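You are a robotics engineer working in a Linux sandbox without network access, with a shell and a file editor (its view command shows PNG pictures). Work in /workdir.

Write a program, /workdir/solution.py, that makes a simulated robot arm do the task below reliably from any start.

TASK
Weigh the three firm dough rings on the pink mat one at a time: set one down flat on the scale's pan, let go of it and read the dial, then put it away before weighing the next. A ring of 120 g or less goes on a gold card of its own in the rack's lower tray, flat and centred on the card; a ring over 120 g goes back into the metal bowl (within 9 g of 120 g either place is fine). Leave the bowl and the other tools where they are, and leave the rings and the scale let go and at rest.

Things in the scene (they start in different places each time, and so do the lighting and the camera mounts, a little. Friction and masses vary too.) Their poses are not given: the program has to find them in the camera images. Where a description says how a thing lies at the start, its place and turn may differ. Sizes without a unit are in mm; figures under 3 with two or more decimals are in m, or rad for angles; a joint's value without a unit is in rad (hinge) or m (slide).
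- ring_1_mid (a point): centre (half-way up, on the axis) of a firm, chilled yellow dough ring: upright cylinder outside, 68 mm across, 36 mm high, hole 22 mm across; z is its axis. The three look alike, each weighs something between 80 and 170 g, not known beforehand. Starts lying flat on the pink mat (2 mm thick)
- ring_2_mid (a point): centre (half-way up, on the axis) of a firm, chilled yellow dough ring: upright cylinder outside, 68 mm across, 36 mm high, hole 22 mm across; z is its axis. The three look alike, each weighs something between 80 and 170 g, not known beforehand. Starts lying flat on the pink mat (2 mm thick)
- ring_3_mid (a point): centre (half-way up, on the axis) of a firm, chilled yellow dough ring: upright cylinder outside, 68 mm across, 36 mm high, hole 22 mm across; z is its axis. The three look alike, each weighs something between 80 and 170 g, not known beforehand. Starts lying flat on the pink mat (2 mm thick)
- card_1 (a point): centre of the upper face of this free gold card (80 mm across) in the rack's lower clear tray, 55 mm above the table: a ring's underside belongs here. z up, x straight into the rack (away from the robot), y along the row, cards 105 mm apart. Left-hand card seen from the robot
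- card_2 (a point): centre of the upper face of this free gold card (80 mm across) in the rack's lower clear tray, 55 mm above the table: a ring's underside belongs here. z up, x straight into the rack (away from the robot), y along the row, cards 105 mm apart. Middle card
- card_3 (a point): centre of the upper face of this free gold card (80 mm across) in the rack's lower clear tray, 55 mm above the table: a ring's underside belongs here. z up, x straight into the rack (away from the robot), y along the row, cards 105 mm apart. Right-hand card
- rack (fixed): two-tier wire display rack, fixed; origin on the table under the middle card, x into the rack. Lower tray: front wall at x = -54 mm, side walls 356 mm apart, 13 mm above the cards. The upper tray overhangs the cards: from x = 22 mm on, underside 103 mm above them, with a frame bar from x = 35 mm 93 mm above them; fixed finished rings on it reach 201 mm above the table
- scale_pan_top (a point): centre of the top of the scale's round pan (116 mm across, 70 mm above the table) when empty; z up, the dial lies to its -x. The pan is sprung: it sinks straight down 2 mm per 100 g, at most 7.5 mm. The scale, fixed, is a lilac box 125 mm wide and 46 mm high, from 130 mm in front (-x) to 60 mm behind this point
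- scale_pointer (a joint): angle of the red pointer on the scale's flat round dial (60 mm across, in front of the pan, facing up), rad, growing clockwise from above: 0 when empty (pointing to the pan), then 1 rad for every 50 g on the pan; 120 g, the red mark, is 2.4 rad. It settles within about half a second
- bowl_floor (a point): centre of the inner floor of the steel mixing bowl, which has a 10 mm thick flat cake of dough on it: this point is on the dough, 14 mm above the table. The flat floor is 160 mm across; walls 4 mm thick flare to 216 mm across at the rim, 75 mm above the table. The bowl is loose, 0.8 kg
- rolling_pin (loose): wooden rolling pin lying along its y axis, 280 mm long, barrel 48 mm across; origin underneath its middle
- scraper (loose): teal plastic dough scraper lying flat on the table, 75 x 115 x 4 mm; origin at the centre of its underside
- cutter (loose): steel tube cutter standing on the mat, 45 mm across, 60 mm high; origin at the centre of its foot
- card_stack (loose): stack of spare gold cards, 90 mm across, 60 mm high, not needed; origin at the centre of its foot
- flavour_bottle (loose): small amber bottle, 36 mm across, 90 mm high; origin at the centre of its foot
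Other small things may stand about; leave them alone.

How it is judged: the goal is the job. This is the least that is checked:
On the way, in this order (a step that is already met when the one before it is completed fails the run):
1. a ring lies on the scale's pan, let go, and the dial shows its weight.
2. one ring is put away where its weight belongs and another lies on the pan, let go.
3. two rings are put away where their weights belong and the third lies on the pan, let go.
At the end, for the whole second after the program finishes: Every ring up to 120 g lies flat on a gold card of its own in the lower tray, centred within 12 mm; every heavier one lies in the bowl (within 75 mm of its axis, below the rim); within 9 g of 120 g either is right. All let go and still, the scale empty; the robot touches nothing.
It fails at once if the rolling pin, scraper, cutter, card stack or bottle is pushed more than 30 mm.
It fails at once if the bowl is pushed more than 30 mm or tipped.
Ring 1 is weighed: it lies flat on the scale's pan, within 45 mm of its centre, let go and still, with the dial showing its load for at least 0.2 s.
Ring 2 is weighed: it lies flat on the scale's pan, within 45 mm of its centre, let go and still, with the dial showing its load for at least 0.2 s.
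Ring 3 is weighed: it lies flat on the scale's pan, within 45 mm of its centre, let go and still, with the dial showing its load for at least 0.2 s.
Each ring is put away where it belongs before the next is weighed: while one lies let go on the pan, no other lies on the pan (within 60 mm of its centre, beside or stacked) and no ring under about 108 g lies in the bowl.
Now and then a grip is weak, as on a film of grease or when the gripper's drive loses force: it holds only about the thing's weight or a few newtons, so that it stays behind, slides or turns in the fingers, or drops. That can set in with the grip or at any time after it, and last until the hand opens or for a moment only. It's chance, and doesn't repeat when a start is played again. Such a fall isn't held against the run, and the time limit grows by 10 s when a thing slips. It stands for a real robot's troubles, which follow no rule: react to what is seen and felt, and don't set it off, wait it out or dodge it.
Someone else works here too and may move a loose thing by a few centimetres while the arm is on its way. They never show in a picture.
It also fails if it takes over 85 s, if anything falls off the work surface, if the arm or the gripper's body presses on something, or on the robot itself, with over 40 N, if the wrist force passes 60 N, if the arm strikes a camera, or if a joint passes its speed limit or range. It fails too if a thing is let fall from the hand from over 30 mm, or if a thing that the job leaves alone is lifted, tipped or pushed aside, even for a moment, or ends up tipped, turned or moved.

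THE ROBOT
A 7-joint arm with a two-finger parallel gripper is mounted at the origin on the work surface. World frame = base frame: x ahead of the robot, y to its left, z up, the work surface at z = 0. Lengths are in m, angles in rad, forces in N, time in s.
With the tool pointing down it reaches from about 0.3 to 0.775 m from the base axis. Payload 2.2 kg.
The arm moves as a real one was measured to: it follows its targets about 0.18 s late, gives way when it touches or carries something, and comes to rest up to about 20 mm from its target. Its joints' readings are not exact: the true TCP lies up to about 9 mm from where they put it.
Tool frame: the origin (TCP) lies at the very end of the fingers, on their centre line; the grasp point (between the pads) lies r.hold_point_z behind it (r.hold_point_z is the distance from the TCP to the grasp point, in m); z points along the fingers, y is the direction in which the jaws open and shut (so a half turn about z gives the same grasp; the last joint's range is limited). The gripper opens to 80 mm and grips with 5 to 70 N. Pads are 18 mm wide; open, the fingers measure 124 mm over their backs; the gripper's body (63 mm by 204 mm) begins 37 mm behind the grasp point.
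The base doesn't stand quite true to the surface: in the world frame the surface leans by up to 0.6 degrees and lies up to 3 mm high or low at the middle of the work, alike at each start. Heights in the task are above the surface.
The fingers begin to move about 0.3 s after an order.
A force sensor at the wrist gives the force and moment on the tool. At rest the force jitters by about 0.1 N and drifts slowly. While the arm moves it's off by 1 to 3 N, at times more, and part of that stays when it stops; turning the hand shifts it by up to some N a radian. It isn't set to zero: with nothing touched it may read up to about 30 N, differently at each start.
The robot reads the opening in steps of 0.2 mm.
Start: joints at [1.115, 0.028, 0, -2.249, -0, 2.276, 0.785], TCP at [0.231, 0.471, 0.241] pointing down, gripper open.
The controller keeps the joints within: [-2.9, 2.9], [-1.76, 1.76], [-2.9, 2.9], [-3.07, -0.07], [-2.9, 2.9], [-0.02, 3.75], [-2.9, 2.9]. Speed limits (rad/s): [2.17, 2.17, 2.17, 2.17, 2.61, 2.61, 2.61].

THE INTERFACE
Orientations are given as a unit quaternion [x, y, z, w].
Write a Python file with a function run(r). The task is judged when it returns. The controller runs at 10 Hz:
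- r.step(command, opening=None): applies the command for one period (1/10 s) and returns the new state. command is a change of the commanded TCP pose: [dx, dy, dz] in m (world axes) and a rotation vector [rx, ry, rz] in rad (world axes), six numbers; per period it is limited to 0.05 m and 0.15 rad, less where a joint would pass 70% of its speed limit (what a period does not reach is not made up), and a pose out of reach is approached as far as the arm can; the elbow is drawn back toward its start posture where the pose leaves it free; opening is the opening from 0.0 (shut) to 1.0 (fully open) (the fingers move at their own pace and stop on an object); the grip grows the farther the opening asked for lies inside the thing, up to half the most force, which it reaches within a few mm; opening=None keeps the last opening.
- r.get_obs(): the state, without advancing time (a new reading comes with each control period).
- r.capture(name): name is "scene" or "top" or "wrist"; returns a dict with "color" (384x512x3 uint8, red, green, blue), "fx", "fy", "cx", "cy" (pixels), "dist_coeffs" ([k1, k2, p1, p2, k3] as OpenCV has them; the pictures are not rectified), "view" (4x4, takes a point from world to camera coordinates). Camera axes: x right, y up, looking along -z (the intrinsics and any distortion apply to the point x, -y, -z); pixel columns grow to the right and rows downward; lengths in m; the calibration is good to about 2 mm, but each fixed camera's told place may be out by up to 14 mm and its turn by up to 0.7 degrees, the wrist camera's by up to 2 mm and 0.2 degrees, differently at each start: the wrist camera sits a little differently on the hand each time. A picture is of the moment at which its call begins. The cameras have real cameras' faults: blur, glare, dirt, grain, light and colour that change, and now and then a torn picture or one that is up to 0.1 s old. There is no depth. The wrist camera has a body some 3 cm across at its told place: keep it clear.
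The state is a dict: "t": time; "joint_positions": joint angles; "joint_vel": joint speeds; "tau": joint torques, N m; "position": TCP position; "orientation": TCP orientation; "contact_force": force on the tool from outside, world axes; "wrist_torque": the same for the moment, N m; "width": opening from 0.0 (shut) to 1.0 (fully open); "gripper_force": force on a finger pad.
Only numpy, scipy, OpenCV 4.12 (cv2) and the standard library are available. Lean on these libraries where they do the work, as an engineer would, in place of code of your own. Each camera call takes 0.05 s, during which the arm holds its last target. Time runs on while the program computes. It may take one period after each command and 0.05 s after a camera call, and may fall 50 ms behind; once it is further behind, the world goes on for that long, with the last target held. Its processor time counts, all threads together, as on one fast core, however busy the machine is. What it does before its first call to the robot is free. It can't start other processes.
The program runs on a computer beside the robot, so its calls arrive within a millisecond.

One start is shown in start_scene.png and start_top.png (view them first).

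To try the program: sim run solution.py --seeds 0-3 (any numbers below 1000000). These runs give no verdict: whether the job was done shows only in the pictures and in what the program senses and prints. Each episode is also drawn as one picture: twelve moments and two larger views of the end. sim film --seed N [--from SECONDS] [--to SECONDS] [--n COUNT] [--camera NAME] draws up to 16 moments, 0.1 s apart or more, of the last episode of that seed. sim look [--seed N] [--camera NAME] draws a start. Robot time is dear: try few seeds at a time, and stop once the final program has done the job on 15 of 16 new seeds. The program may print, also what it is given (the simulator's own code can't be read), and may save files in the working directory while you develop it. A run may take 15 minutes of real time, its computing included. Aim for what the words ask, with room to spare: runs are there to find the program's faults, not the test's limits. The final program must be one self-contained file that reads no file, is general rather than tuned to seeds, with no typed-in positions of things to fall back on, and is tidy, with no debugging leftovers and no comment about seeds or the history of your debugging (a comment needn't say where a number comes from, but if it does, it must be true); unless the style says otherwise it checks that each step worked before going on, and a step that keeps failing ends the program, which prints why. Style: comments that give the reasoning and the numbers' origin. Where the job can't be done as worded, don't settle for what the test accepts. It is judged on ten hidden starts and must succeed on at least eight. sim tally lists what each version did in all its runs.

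View /workdir/start_scene.png

View /workdir/start_top.png

```bash
cd /workdir; ls -la; sim --help; sim run --help; sim look --help; sim film --help; nproc; python3 -c "import cv2,scipy,numpy;print(cv2.__version__,scipy.__version__,numpy.__version__)"
```

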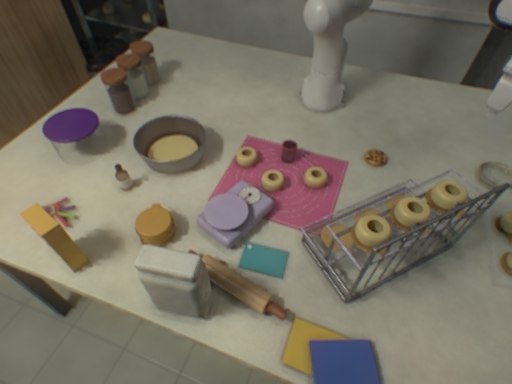

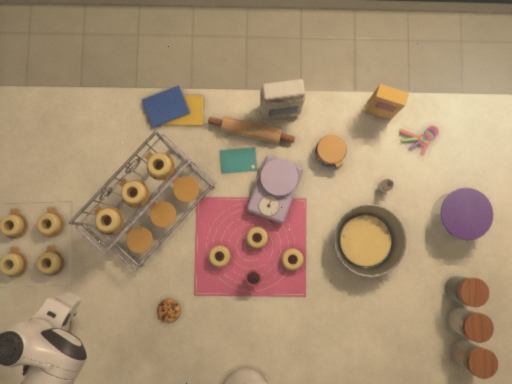

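```text
total 464
drwxr-xr-x  3 agent agent   4096 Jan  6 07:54 .
drwxr-xr-x 23 root  root    4096 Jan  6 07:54 ..
drwxr-xr-x  2 agent agent   4096 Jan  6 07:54 pics
-rw-r--r--  1 agent agent 217275 Jan  1  1970 start_scene.png
-rw-r--r--  1 agent agent 239356 Jan  1  1970 start_top.png
usage: sim [-h] {run,look,film,tally} ...

positional arguments:
  {run,look,film,tally}

options:
  -h, --help            show this help message and exit
usage: sim run [-h] [--seeds SEEDS] [--film] program

positional arguments:
  program

options:
  -h, --help     show this help message and exit
  --seeds SEEDS
  --film
usage: sim look [-h] [--seed SEED] [--camera CAMERA]

options:
  -h, --help       show this help message and exit
  --seed SEED
  --camera CAMERA
usage: sim film [-h] [--seed SEED] [--from START] [--to STOP] [--n N]
                [--camera CAMERA]

options:
  -h, --help       show this help message and exit
  --seed SEED
  --from START
  --to STOP
  --n N
  --camera CAMERA
4
4.12.0 1.16.1 2.3.5
```

```bash
cd /workdir; for s in 1 2 3; do sim look --seed $s; done; sim look --seed 1 --camera wrist; ls pics; sim tally
```

```text
picture: /workdir/pics/look_1.png
picture: /workdir/pics/look_2.png
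picture: /workdir/pics/look_3.png
picture: /workdir/pics/look_4.png
look_1.png
look_2.png
look_3.png
look_4.png
no runs yet
```

View /workdir/pics/look_1.png

View /workdir/pics/look_2.png

View /workdir/pics/look_3.png

View /workdir/pics/look_4.png

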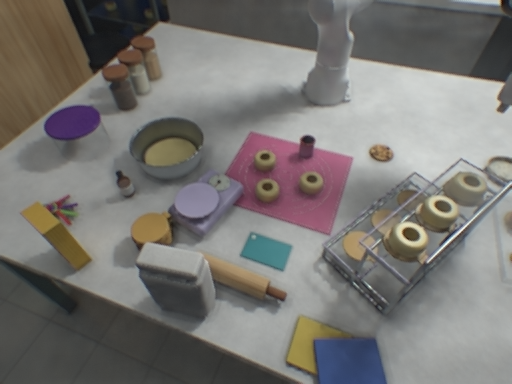

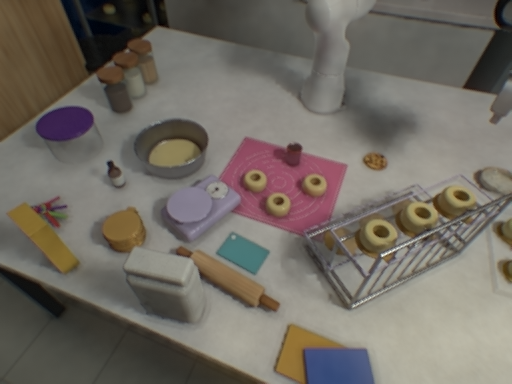

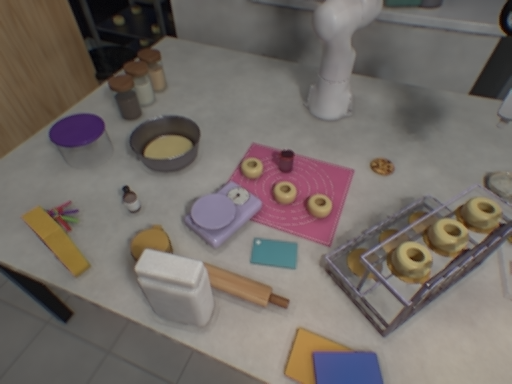

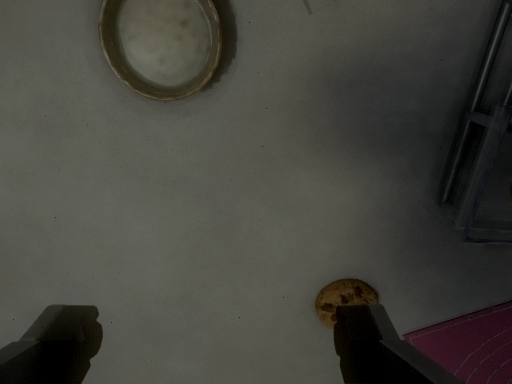

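```bash
cd /workdir; mkdir -p dev data; cat > dev/probe0.py <<'E'
import pickle, numpy as np, time, os
def run(r):
    np.set_printoptions(precision=4,suppress=True)
    o=r.get_obs(); print(o, r.hold_point_z, [a for a in dir(r) if not a.startswith('_')])
    d={'obs':o}
    for n in ('top','scene','wrist'):
        c=r.capture(n); d[n]=c
        print(n,{k:v for k,v in c.items() if k!='color'}); print(np.linalg.inv(c['view']))
    pickle.dump(d,open('/workdir/data/p0_%d.pkl'%(time.time()*1000),'wb'))
E
sim run dev/probe0.py --seeds 0; ls data; sim tally
```

```text
seed 0: ran (1.45 s)
  peaks (forces smoothed over 0.04 s; joint_speed as a share of its limit): {'wrist_N': 0.04, 'joint_speed': 0.0}
  printed:
    {'t': 0.0, 'joint_positions': array([ 1.1149,  0.0325,  0.0001, -2.2486, -0.    ,  2.2765,  0.7854]), 'joint_vel': array([-0.0006,  0.    , -0.0004,  0.0008,  0.0007,  0.0009,  0.0002]), 'tau': array([ -0.1917, -30.1625,  -0.1376,  21.2469,   0.4711,   2.3991,
             0.0059]), 'position': array([0.2309, 0.4711, 0.2387]), 'orientation': array([ 0.8486,  0.5291, -0.002 ,  0.0012]), 'contact_force': array([ 2.7408,  4.9188, -8.2167]), 'wrist_torque': array([ 0.1123, -0.1626, -0.0631]), 'gripper_force': 0.0, 'width': 0.9994534161490682} 0.0088 ['Unreachable', 'capture', 'get_obs', 'hold_point_z', 'step']
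    top {'fx': 487.04, 'fy': 487.04, 'cx': 267.65999999999997, 'cy': 199.82000000000002, 'dist_coeffs': array([-0.0148,  0.    ,  0.    ,  0.    ,  0.    ]), 'view': array([[ 0.0054, -1.    , -0.0074, -0.0516],
           [ 0.9947,  0.0046,  0.1023, -0.5934],
           [-0.1023, -0.0079,  0.9947, -1.4918],
           [ 0.    ,  0.    ,  0.    ,  1.    ]])}
    [[ 0.0054  0.9947 -0.1023  0.4379]
     [-1.      0.0046 -0.0079 -0.0607]
     [-0.0074  0.1023  0.9947  1.5443]
     [ 0.      0.      0.      1.    ]]
    scene {'fx': 330.72, 'fy': 330.72, 'cx': 251.74, 'cy': 197.9, 'dist_coeffs': array([0.05, 0.  , 0.  , 0.  , 0.  ]), 'view': array([[-0.3335,  0.9425,  0.0205,  0.2406],
           [-0.715 , -0.267 ,  0.6462,  0.3546],
           [ 0.6145,  0.2008,  0.7629, -1.2825],
           [ 0.    ,  0.    ,  0.    ,  1.    ]])}
    [[-0.3335 -0.715   0.6145  1.1219]
     [ 0.9425 -0.267   0.2008  0.1255]
     [ 0.0205  0.6462  0.7629  0.7444]
     [ 0.      0.      0.      1.    ]]
    wrist {'fx': 345.73866666666663, 'fy': 347.44533333333334, 'cx': 255.5, 'cy': 191.5, 'dist_coeffs': array([-0.048,  0.06 ,  0.   ,  0.   ,  0.   ]), 'view': array([[ 0.8979, -0.4402,  0.0007, -0.0111],
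           [ 0.406 ,  0.8275, -0.3878, -0.4333],
           [ 0.1701,  0.3485,  0.9218, -0.5416],
           [ 0.    ,  0.    ,  0.    ,  1.    ]])}
    [[ 0.8979  0.406   0.1701  0.278 ]
     [-0.4402  0.8275  0.3485  0.5424]
     [ 0.0007 -0.3878  0.9218  0.3312]
     [ 0.      0.      0.      1.    ]]
1 run
p0_1799222160694.pkl
version 1, dev/probe0.py: 1 runs, on seeds 0; peak wrist force 0 N, highest fall 0 mm, largest shift of a thing to be left alone 0 mm
The program as it stands hasn't run.
```

```bash
cd /workdir; for s in 1 2 3 4 5 6; do sim look --seed $s --camera top; done; python3 -c "
import cv2,numpy as np,glob
ims=[cv2.imread('pics/look_%d.png'%i) for i in range(5,11)]
print(ims[0].shape)
ims=[cv2.resize(i[70:340,50:430],None,fx=2,fy=2,interpolation=cv2.INTER_CUBIC) for i in ims]
cv2.imwrite('pics/m.png',np.vstack([np.hstack(ims[i:i+2]) for i in (0,2,4)]))"
```

View /workdir/pics/m.png

```text
picture: /workdir/pics/look_5.png
picture: /workdir/pics/look_6.png
picture: /workdir/pics/look_7.png
picture: /workdir/pics/look_8.png
picture: /workdir/pics/look_9.png
picture: /workdir/pics/look_10.png
(384, 512, 3)
```

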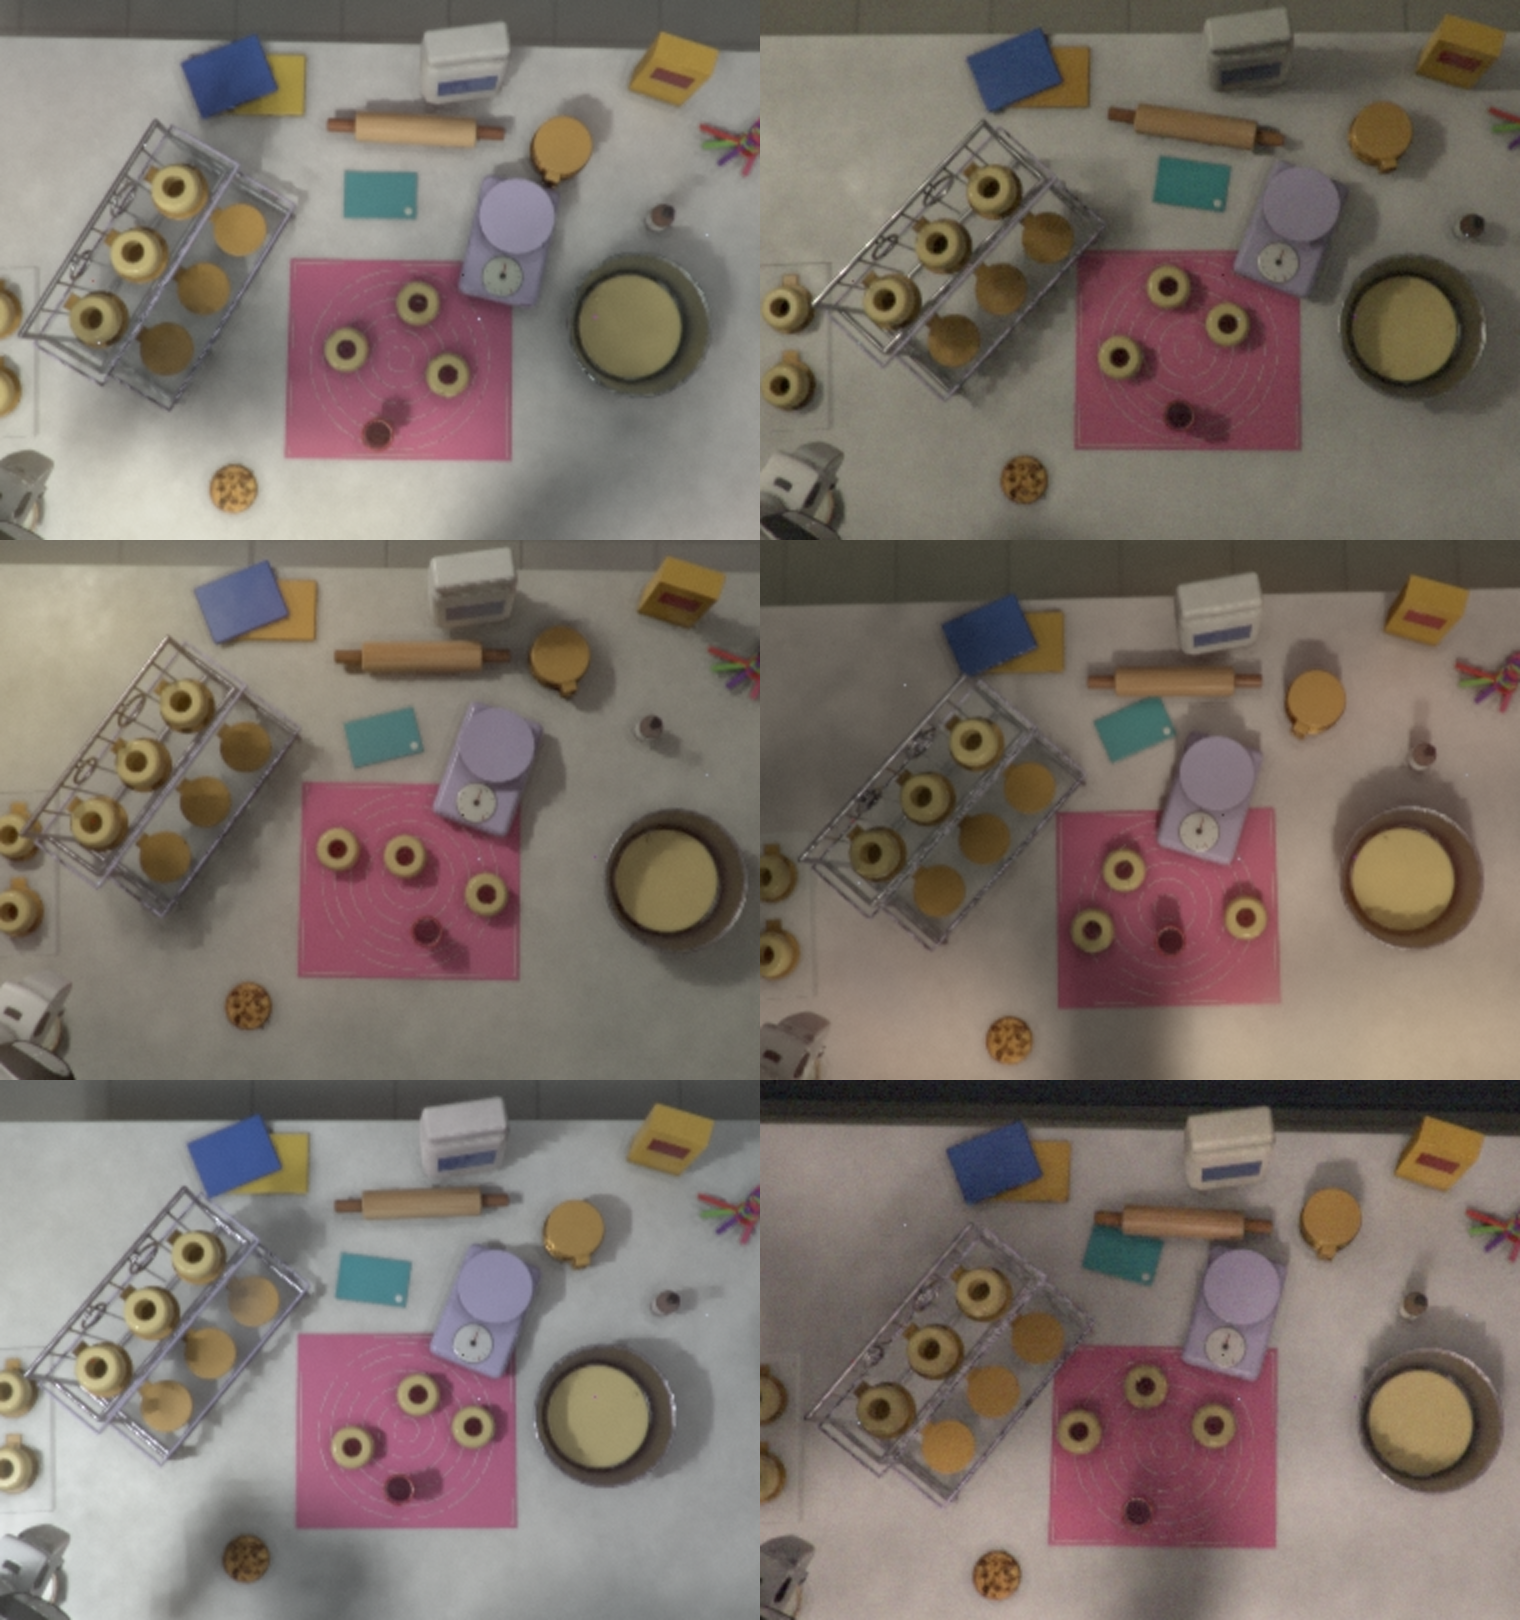

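```bash
cd /workdir; cat > dev/kin.py <<'E'
import numpy as np
from scipy.spatial.transform import Rotation as Rot
DH=[(0,.333,0),(0,0,-np.pi/2),(0,.316,np.pi/2),(.0825,0,np.pi/2),(-.0825,.384,-np.pi/2),(0,0,np.pi/2),(.088,0,np.pi/2)]
def fk(q,L=.107+.1034+.0088):
    T=np.eye(4);Ts=[]
    for (a,d,al),t in zip(DH,q):
        ca,sa,c,s=np.cos(al),np.sin(al),np.cos(t),np.sin(t)
        T=T@np.array([[c,-s,0,a],[s*ca,c*ca,-sa,-sa*d],[s*sa,c*sa,ca,ca*d],[0,0,0,1]]);Ts.append(T)
    E=np.eye(4);E[:3,:3]=Rot.from_rotvec([0,0,-np.pi/4]).as_matrix();E[2,3]=L
    T=T@E
    J=np.array([np.r_[np.cross(t[:3,2],T[:3,3]-t[:3,3]),t[:3,2]] for t in Ts]).T
    return T,J
q0=np.array([1.115,.028,0,-2.249,0,2.276,.785])
def ik(p,R,q,mode=0):
    q=q.copy()
    for i in range(200):
        T,J=fk(q);e=np.r_[p-T[:3,3],Rot.from_matrix(R@T[:3,:3].T).as_rotvec()]
        P=np.linalg.pinv(J);n=(q0-q) if mode else np.array([0,0,-q[2],0,0,0,0])
        q+=.3*P@e+.1*(np.eye(7)-P@J)@n
    return q
def ori(psi,tilt,flip=True):
    R=Rot.from_euler('z',psi).as_matrix()@Rot.from_euler('y',-tilt).as_matrix()@(np.diag([-1,1,-1]) if flip else np.diag([1,-1,-1]))
    return R
if __name__=='__main__':
    np.set_printoptions(precision=3,suppress=True)
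    import pickle,glob,cv2
    d=pickle.load(open(glob.glob('data/p0*')[0],'rb'));o=d['obs']
    T,_=fk(o['joint_positions']);print(T,o['position'],Rot.from_quat(o['orientation']).as_matrix())
    print(np.linalg.inv(T)@np.linalg.inv(d['wrist']['view']))
    c=d['top'];Ti=np.linalg.inv(c['view'])
    def bp(u,v,z):
        r=Ti[:3,:3]@[(u-c['cx'])/c['fx'],-(v-c['cy'])/c['fy'],-1];return Ti[:3,3]+r*(z-Ti[2,3])/r[2]
    cv2.imwrite('pics/m.png',cv2.resize(c['color'][...,::-1],None,fx=2,fy=2))
    print([bp(*a) for a in [(139,240,.055),(163,214,.055),(186,188,.055),(279,177,.07),(366,240,.014),(257,237,.038),(386,186,.09),(283,95,.15)]])
    for psi in (48,62):
      for k in (-1,0,1):
        ps=np.radians(psi);p=np.array([.51,.30,.07])+k*.105*np.array([-np.sin(ps),np.cos(ps),0])
        for mode in (0,1):
          print(psi,k,mode,ik(p,ori(ps,np.radians(25)),np.array([.6,.3,0,-2,0,2.3,-2.4]),mode),ik(p,ori(ps,np.radians(45),False),np.array([.6,.3,0,-2,0,2.3,.7]),mode))
E
python3 dev/kin.py
```

View /workdir/pics/m.png

```text
[[ 0.44   0.898 -0.002  0.231]
 [ 0.898 -0.44  -0.004  0.471]
 [-0.005 -0.    -1.     0.239]
 [ 0.     0.     0.     1.   ]] [0.231 0.471 0.239] [[ 0.44   0.898 -0.002]
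 [ 0.898 -0.44  -0.004]
 [-0.005 -0.    -1.   ]]
[[-0.     0.924  0.383  0.084]
 [ 1.     0.    -0.001  0.011]
 [-0.001  0.383 -0.924 -0.093]
 [ 0.     0.     0.     1.   ]]
[array([0.466, 0.343, 0.055]), array([0.546, 0.272, 0.055]), array([0.627, 0.203, 0.055]), array([ 0.66 , -0.083,  0.07 ]), array([ 0.47 , -0.357,  0.014]), array([ 0.477, -0.016,  0.038]), array([ 0.631, -0.405,  0.09 ]), array([ 0.892, -0.093,  0.15 ])]
48 -1 0 [ 0.42   0.561  0.011 -2.073  1.008  2.948 -3.732] [ 0.098  0.752  0.008 -2.078 -1.029  3.722  1.161]
48 -1 1 [-0.423  0.757  0.671 -2.085 -0.927  2.978 -2.265] [-0.13   0.762  0.268 -2.136 -0.893  3.615  0.904]
48 0 0 [ 0.166  0.521  0.356 -2.32   0.141  3.221 -2.895] [ 0.341  0.661  0.001 -2.339 -0.577  3.805  0.893]
48 0 1 [-0.121  0.609  0.478 -2.208 -1.082  3.116 -1.885] [ 0.317  0.661  0.028 -2.343 -0.562  3.799  0.868]
48 1 0 [ 0.526  0.468  0.118 -2.401 -0.247  3.298 -2.321] [ 0.625  0.623  0.    -2.464 -0.225  3.873  0.803]
48 1 1 [ 0.354  0.509  0.163 -2.25  -1.261  3.215 -1.44 ] [ 0.666  0.624 -0.045 -2.461 -0.249  3.877  0.842]
62 -1 0 [ 0.404  0.601  0.002 -1.977  0.908  2.801 -3.865] [-0.603  1.016  0.845 -2.106 -0.557  3.233  0.092]
62 -1 1 [-0.506  0.894  0.821 -1.987 -0.83   2.831 -2.645] [-0.602  1.014  0.847 -2.108 -0.536  3.235  0.073]
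62 0 0 [ 0.588  0.487  0.004 -2.178  1.167  2.925 -3.966] [ 0.213  0.715  0.009 -2.177 -1.1    3.782  1.098]
62 0 1 [-0.382  0.73   0.738 -2.202 -1.003  3.001 -2.308] [ 0.078  0.717  0.153 -2.2   -1.068  3.715  1.   ]
62 1 0 [ 0.139  0.483  0.399 -2.443 -0.539  3.271 -2.428] [ 0.452  0.622  0.002 -2.464 -0.663  3.882  0.833]
62 1 1 [-0.015  0.545  0.476 -2.329 -1.222  3.188 -1.85 ] [ 0.416  0.622  0.04  -2.468 -0.647  3.871  0.803]
```

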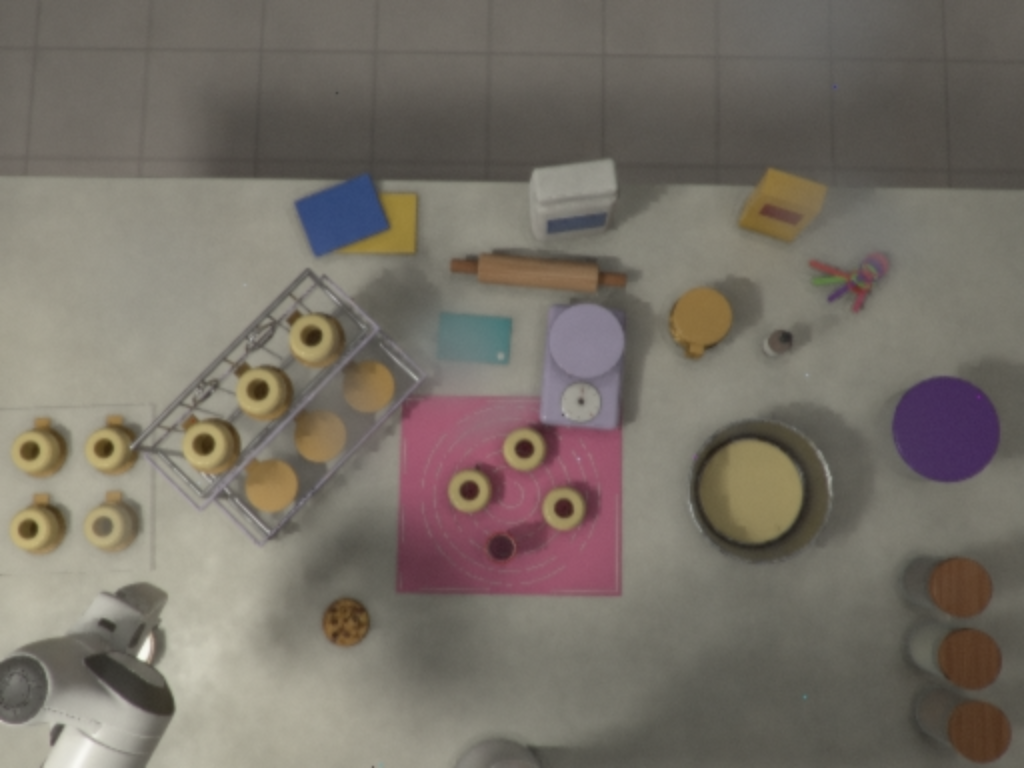

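```bash
cd /workdir; cat > dev/probe1.py <<'E'
import pickle, numpy as np, time
from scipy.spatial.transform import Rotation as Rot
def ori(psi,t): return Rot.from_euler('z',psi)*Rot.from_euler('y',-t)*Rot.from_matrix(np.diag([-1,1,-1.]))
def run(r):
    np.set_printoptions(precision=3,suppress=True)
    o=r.get_obs(); log=[];caps=[]
    top=r.capture('top');Ti=np.linalg.inv(top['view']);c=top
    def bp(u,v,z):
        d=Ti[:3,:3]@[(u/2-c['cx'])/c['fx'],-(v/2-c['cy'])/c['fy'],-1];return Ti[:3,3]+d*(z-Ti[2,3])/d[2]
    cards=[bp(*a,.055) for a in [(271,486),(320,437),(369,387)]];pan=bp(587,340,.07);ring=bp(469,491,.038)
    row=cards[0]-cards[2];psi=np.arctan2(row[1],row[0])-np.pi/2;print(cards,pan,ring,np.degrees(psi))
    S=dict(x=np.r_[o['position'],np.radians(63.9-180),0.])
    def go(p,ps,t,n,name,hold=8,op=None):
        a=S['x'].copy();b=np.r_[p,ps,t]
        for i in range(1,n+hold+1):
            s=min(1,i/n);s=.5-.5*np.cos(np.pi*s);x=a+(b-a)*s;y=S['x']
            o=r.step(np.r_[x[:3]-y[:3],(ori(*x[3:])*ori(*y[3:]).inv()).as_rotvec()],op);S['x']=x;log.append((x,o))
        e=(Rot.from_quat(o['orientation'])*ori(ps,t).inv()).as_rotvec()
        print(name,round(o['t'],1),'err',(o['position']-p)*1000,np.degrees(e),'q',o['joint_positions'],'F',o['contact_force'])
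        caps.append((name,o,r.capture('wrist'),r.capture('top'),r.capture('scene')))
    go([.45,0,.27],0,0,32,'mat')
    go(np.r_[ring[:2],.12],0,0,10,'ring')
    go(np.r_[ring[:2],.08],0,0,6,'ring2')
    go(np.r_[pan[:2],.16],-.1,0,12,'pan')
    go(np.r_[pan[:2],.11],-.1,.38,10,'pan2')
    go(np.r_[pan[:2],.2],-.1,.38,8,'pan3',0)
    ax=np.array([np.cos(psi),np.sin(psi),0])
    go(cards[0]-.09*ax+[0,0,.13],psi,.38,22,'c0')
    go(cards[1]-.09*ax+[0,0,.13],psi,.38,10,'c1')
    go(cards[2]-.09*ax+[0,0,.13],psi,.38,10,'c2',15)
    go(cards[2]-.09*ax+[0,0,.13],psi+.25,.38,10,'c2b',15)
    pickle.dump((log,caps,top),open('/workdir/data/p1.pkl','wb'))
E
sim run dev/probe1.py --seeds 0; python3 -c "
import cv2,numpy as np,pickle
log,caps,top=pickle.load(open('data/p1.pkl','rb'))
ims=[c[2]['color'][...,::-1] for c in caps if c[0]!='pan3']
cv2.imwrite('pics/m.png',np.vstack([np.hstack(ims[i:i+3]) for i in (0,3,6)]))"
```

View /workdir/pics/m.png

```text
seed 0: ran (24.45 s)
  peaks (forces smoothed over 0.04 s; joint_speed as a share of its limit): {'wrist_N': 1.36, 'joint_speed': 0.7}
  printed:
    [array([0.457, 0.354, 0.055]), array([0.532, 0.281, 0.055]), array([0.609, 0.208, 0.055])] [ 0.682 -0.128  0.07 ] [0.451 0.053 0.038] 46.23895169326107
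    mat 4.0 err [-5.078  1.907 -2.767] [-0.312 -0.451 -0.678] q [ 0.444 -0.27  -0.431 -2.485 -0.15   2.24  -2.224] F [-1.965  0.634 -8.483]
    ring 6.0 err [-4.868  1.138 -3.771] [-0.748  0.951 -0.546] q [ 0.323  0.104 -0.196 -2.558  0.02   2.641 -2.235] F [-1.409  0.538 -8.145]
    ring2 7.5 err [-6.086  1.406 -1.594] [-0.61   0.862 -0.597] q [ 0.245  0.207 -0.114 -2.558  0.039  2.747 -2.248] F [-1.456  0.537 -8.342]
    pan 9.7 err [-4.03   3.262 -3.191] [-0.558 -0.257 -0.631] q [-0.089  0.602 -0.106 -1.635  0.065  2.24  -2.463] F [-1.823  0.352 -8.363]
    pan2 11.7 err [ 1.487  2.049 -4.85 ] [-0.119  0.931 -0.789] q [-0.175  0.603 -0.003 -1.929  0.085  2.895 -2.499] F [-1.743  0.865 -9.668]
    pan3 12.6 err [  8.294   2.292 -16.392] [ 0.14  -0.572 -0.536] q [-0.178  0.464 -0.001 -1.929  0.085  2.781 -2.499] F [-1.136  1.911 -8.212]
    c0 15.8 err [ 1.472  4.272 -5.266] [-0.001  1.39  -0.295] q [ 0.405 -0.02   0.272 -2.642  0.391  2.969 -2.851] F [ 0.474 -1.745 -9.735]
    c1 17.7 err [-41.301  37.645  -1.917] [-0.858  0.068 -1.34 ] q [ 1.495 -0.029 -0.939 -2.633  0.3    2.969 -2.876] F [ 0.116 -1.882 -9.821]
    c2 20.4 err [-47.986  41.754   3.072] [-0.854 -1.007  0.371] q [ 2.145 -0.22  -1.853 -2.52  -0.132  2.919 -2.8  ] F [ 0.375 -1.555 -9.406]
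    c2b 23.0 err [-47.077  43.486   1.426] [-0.371 -0.217 -1.487] q [ 2.038 -0.42  -1.789 -2.463 -0.404  2.799 -2.849] F [ 1.01  -1.685 -9.458]
seed 0 drawn, picture: /workdir/pics/film_2_0.png
1 run
```

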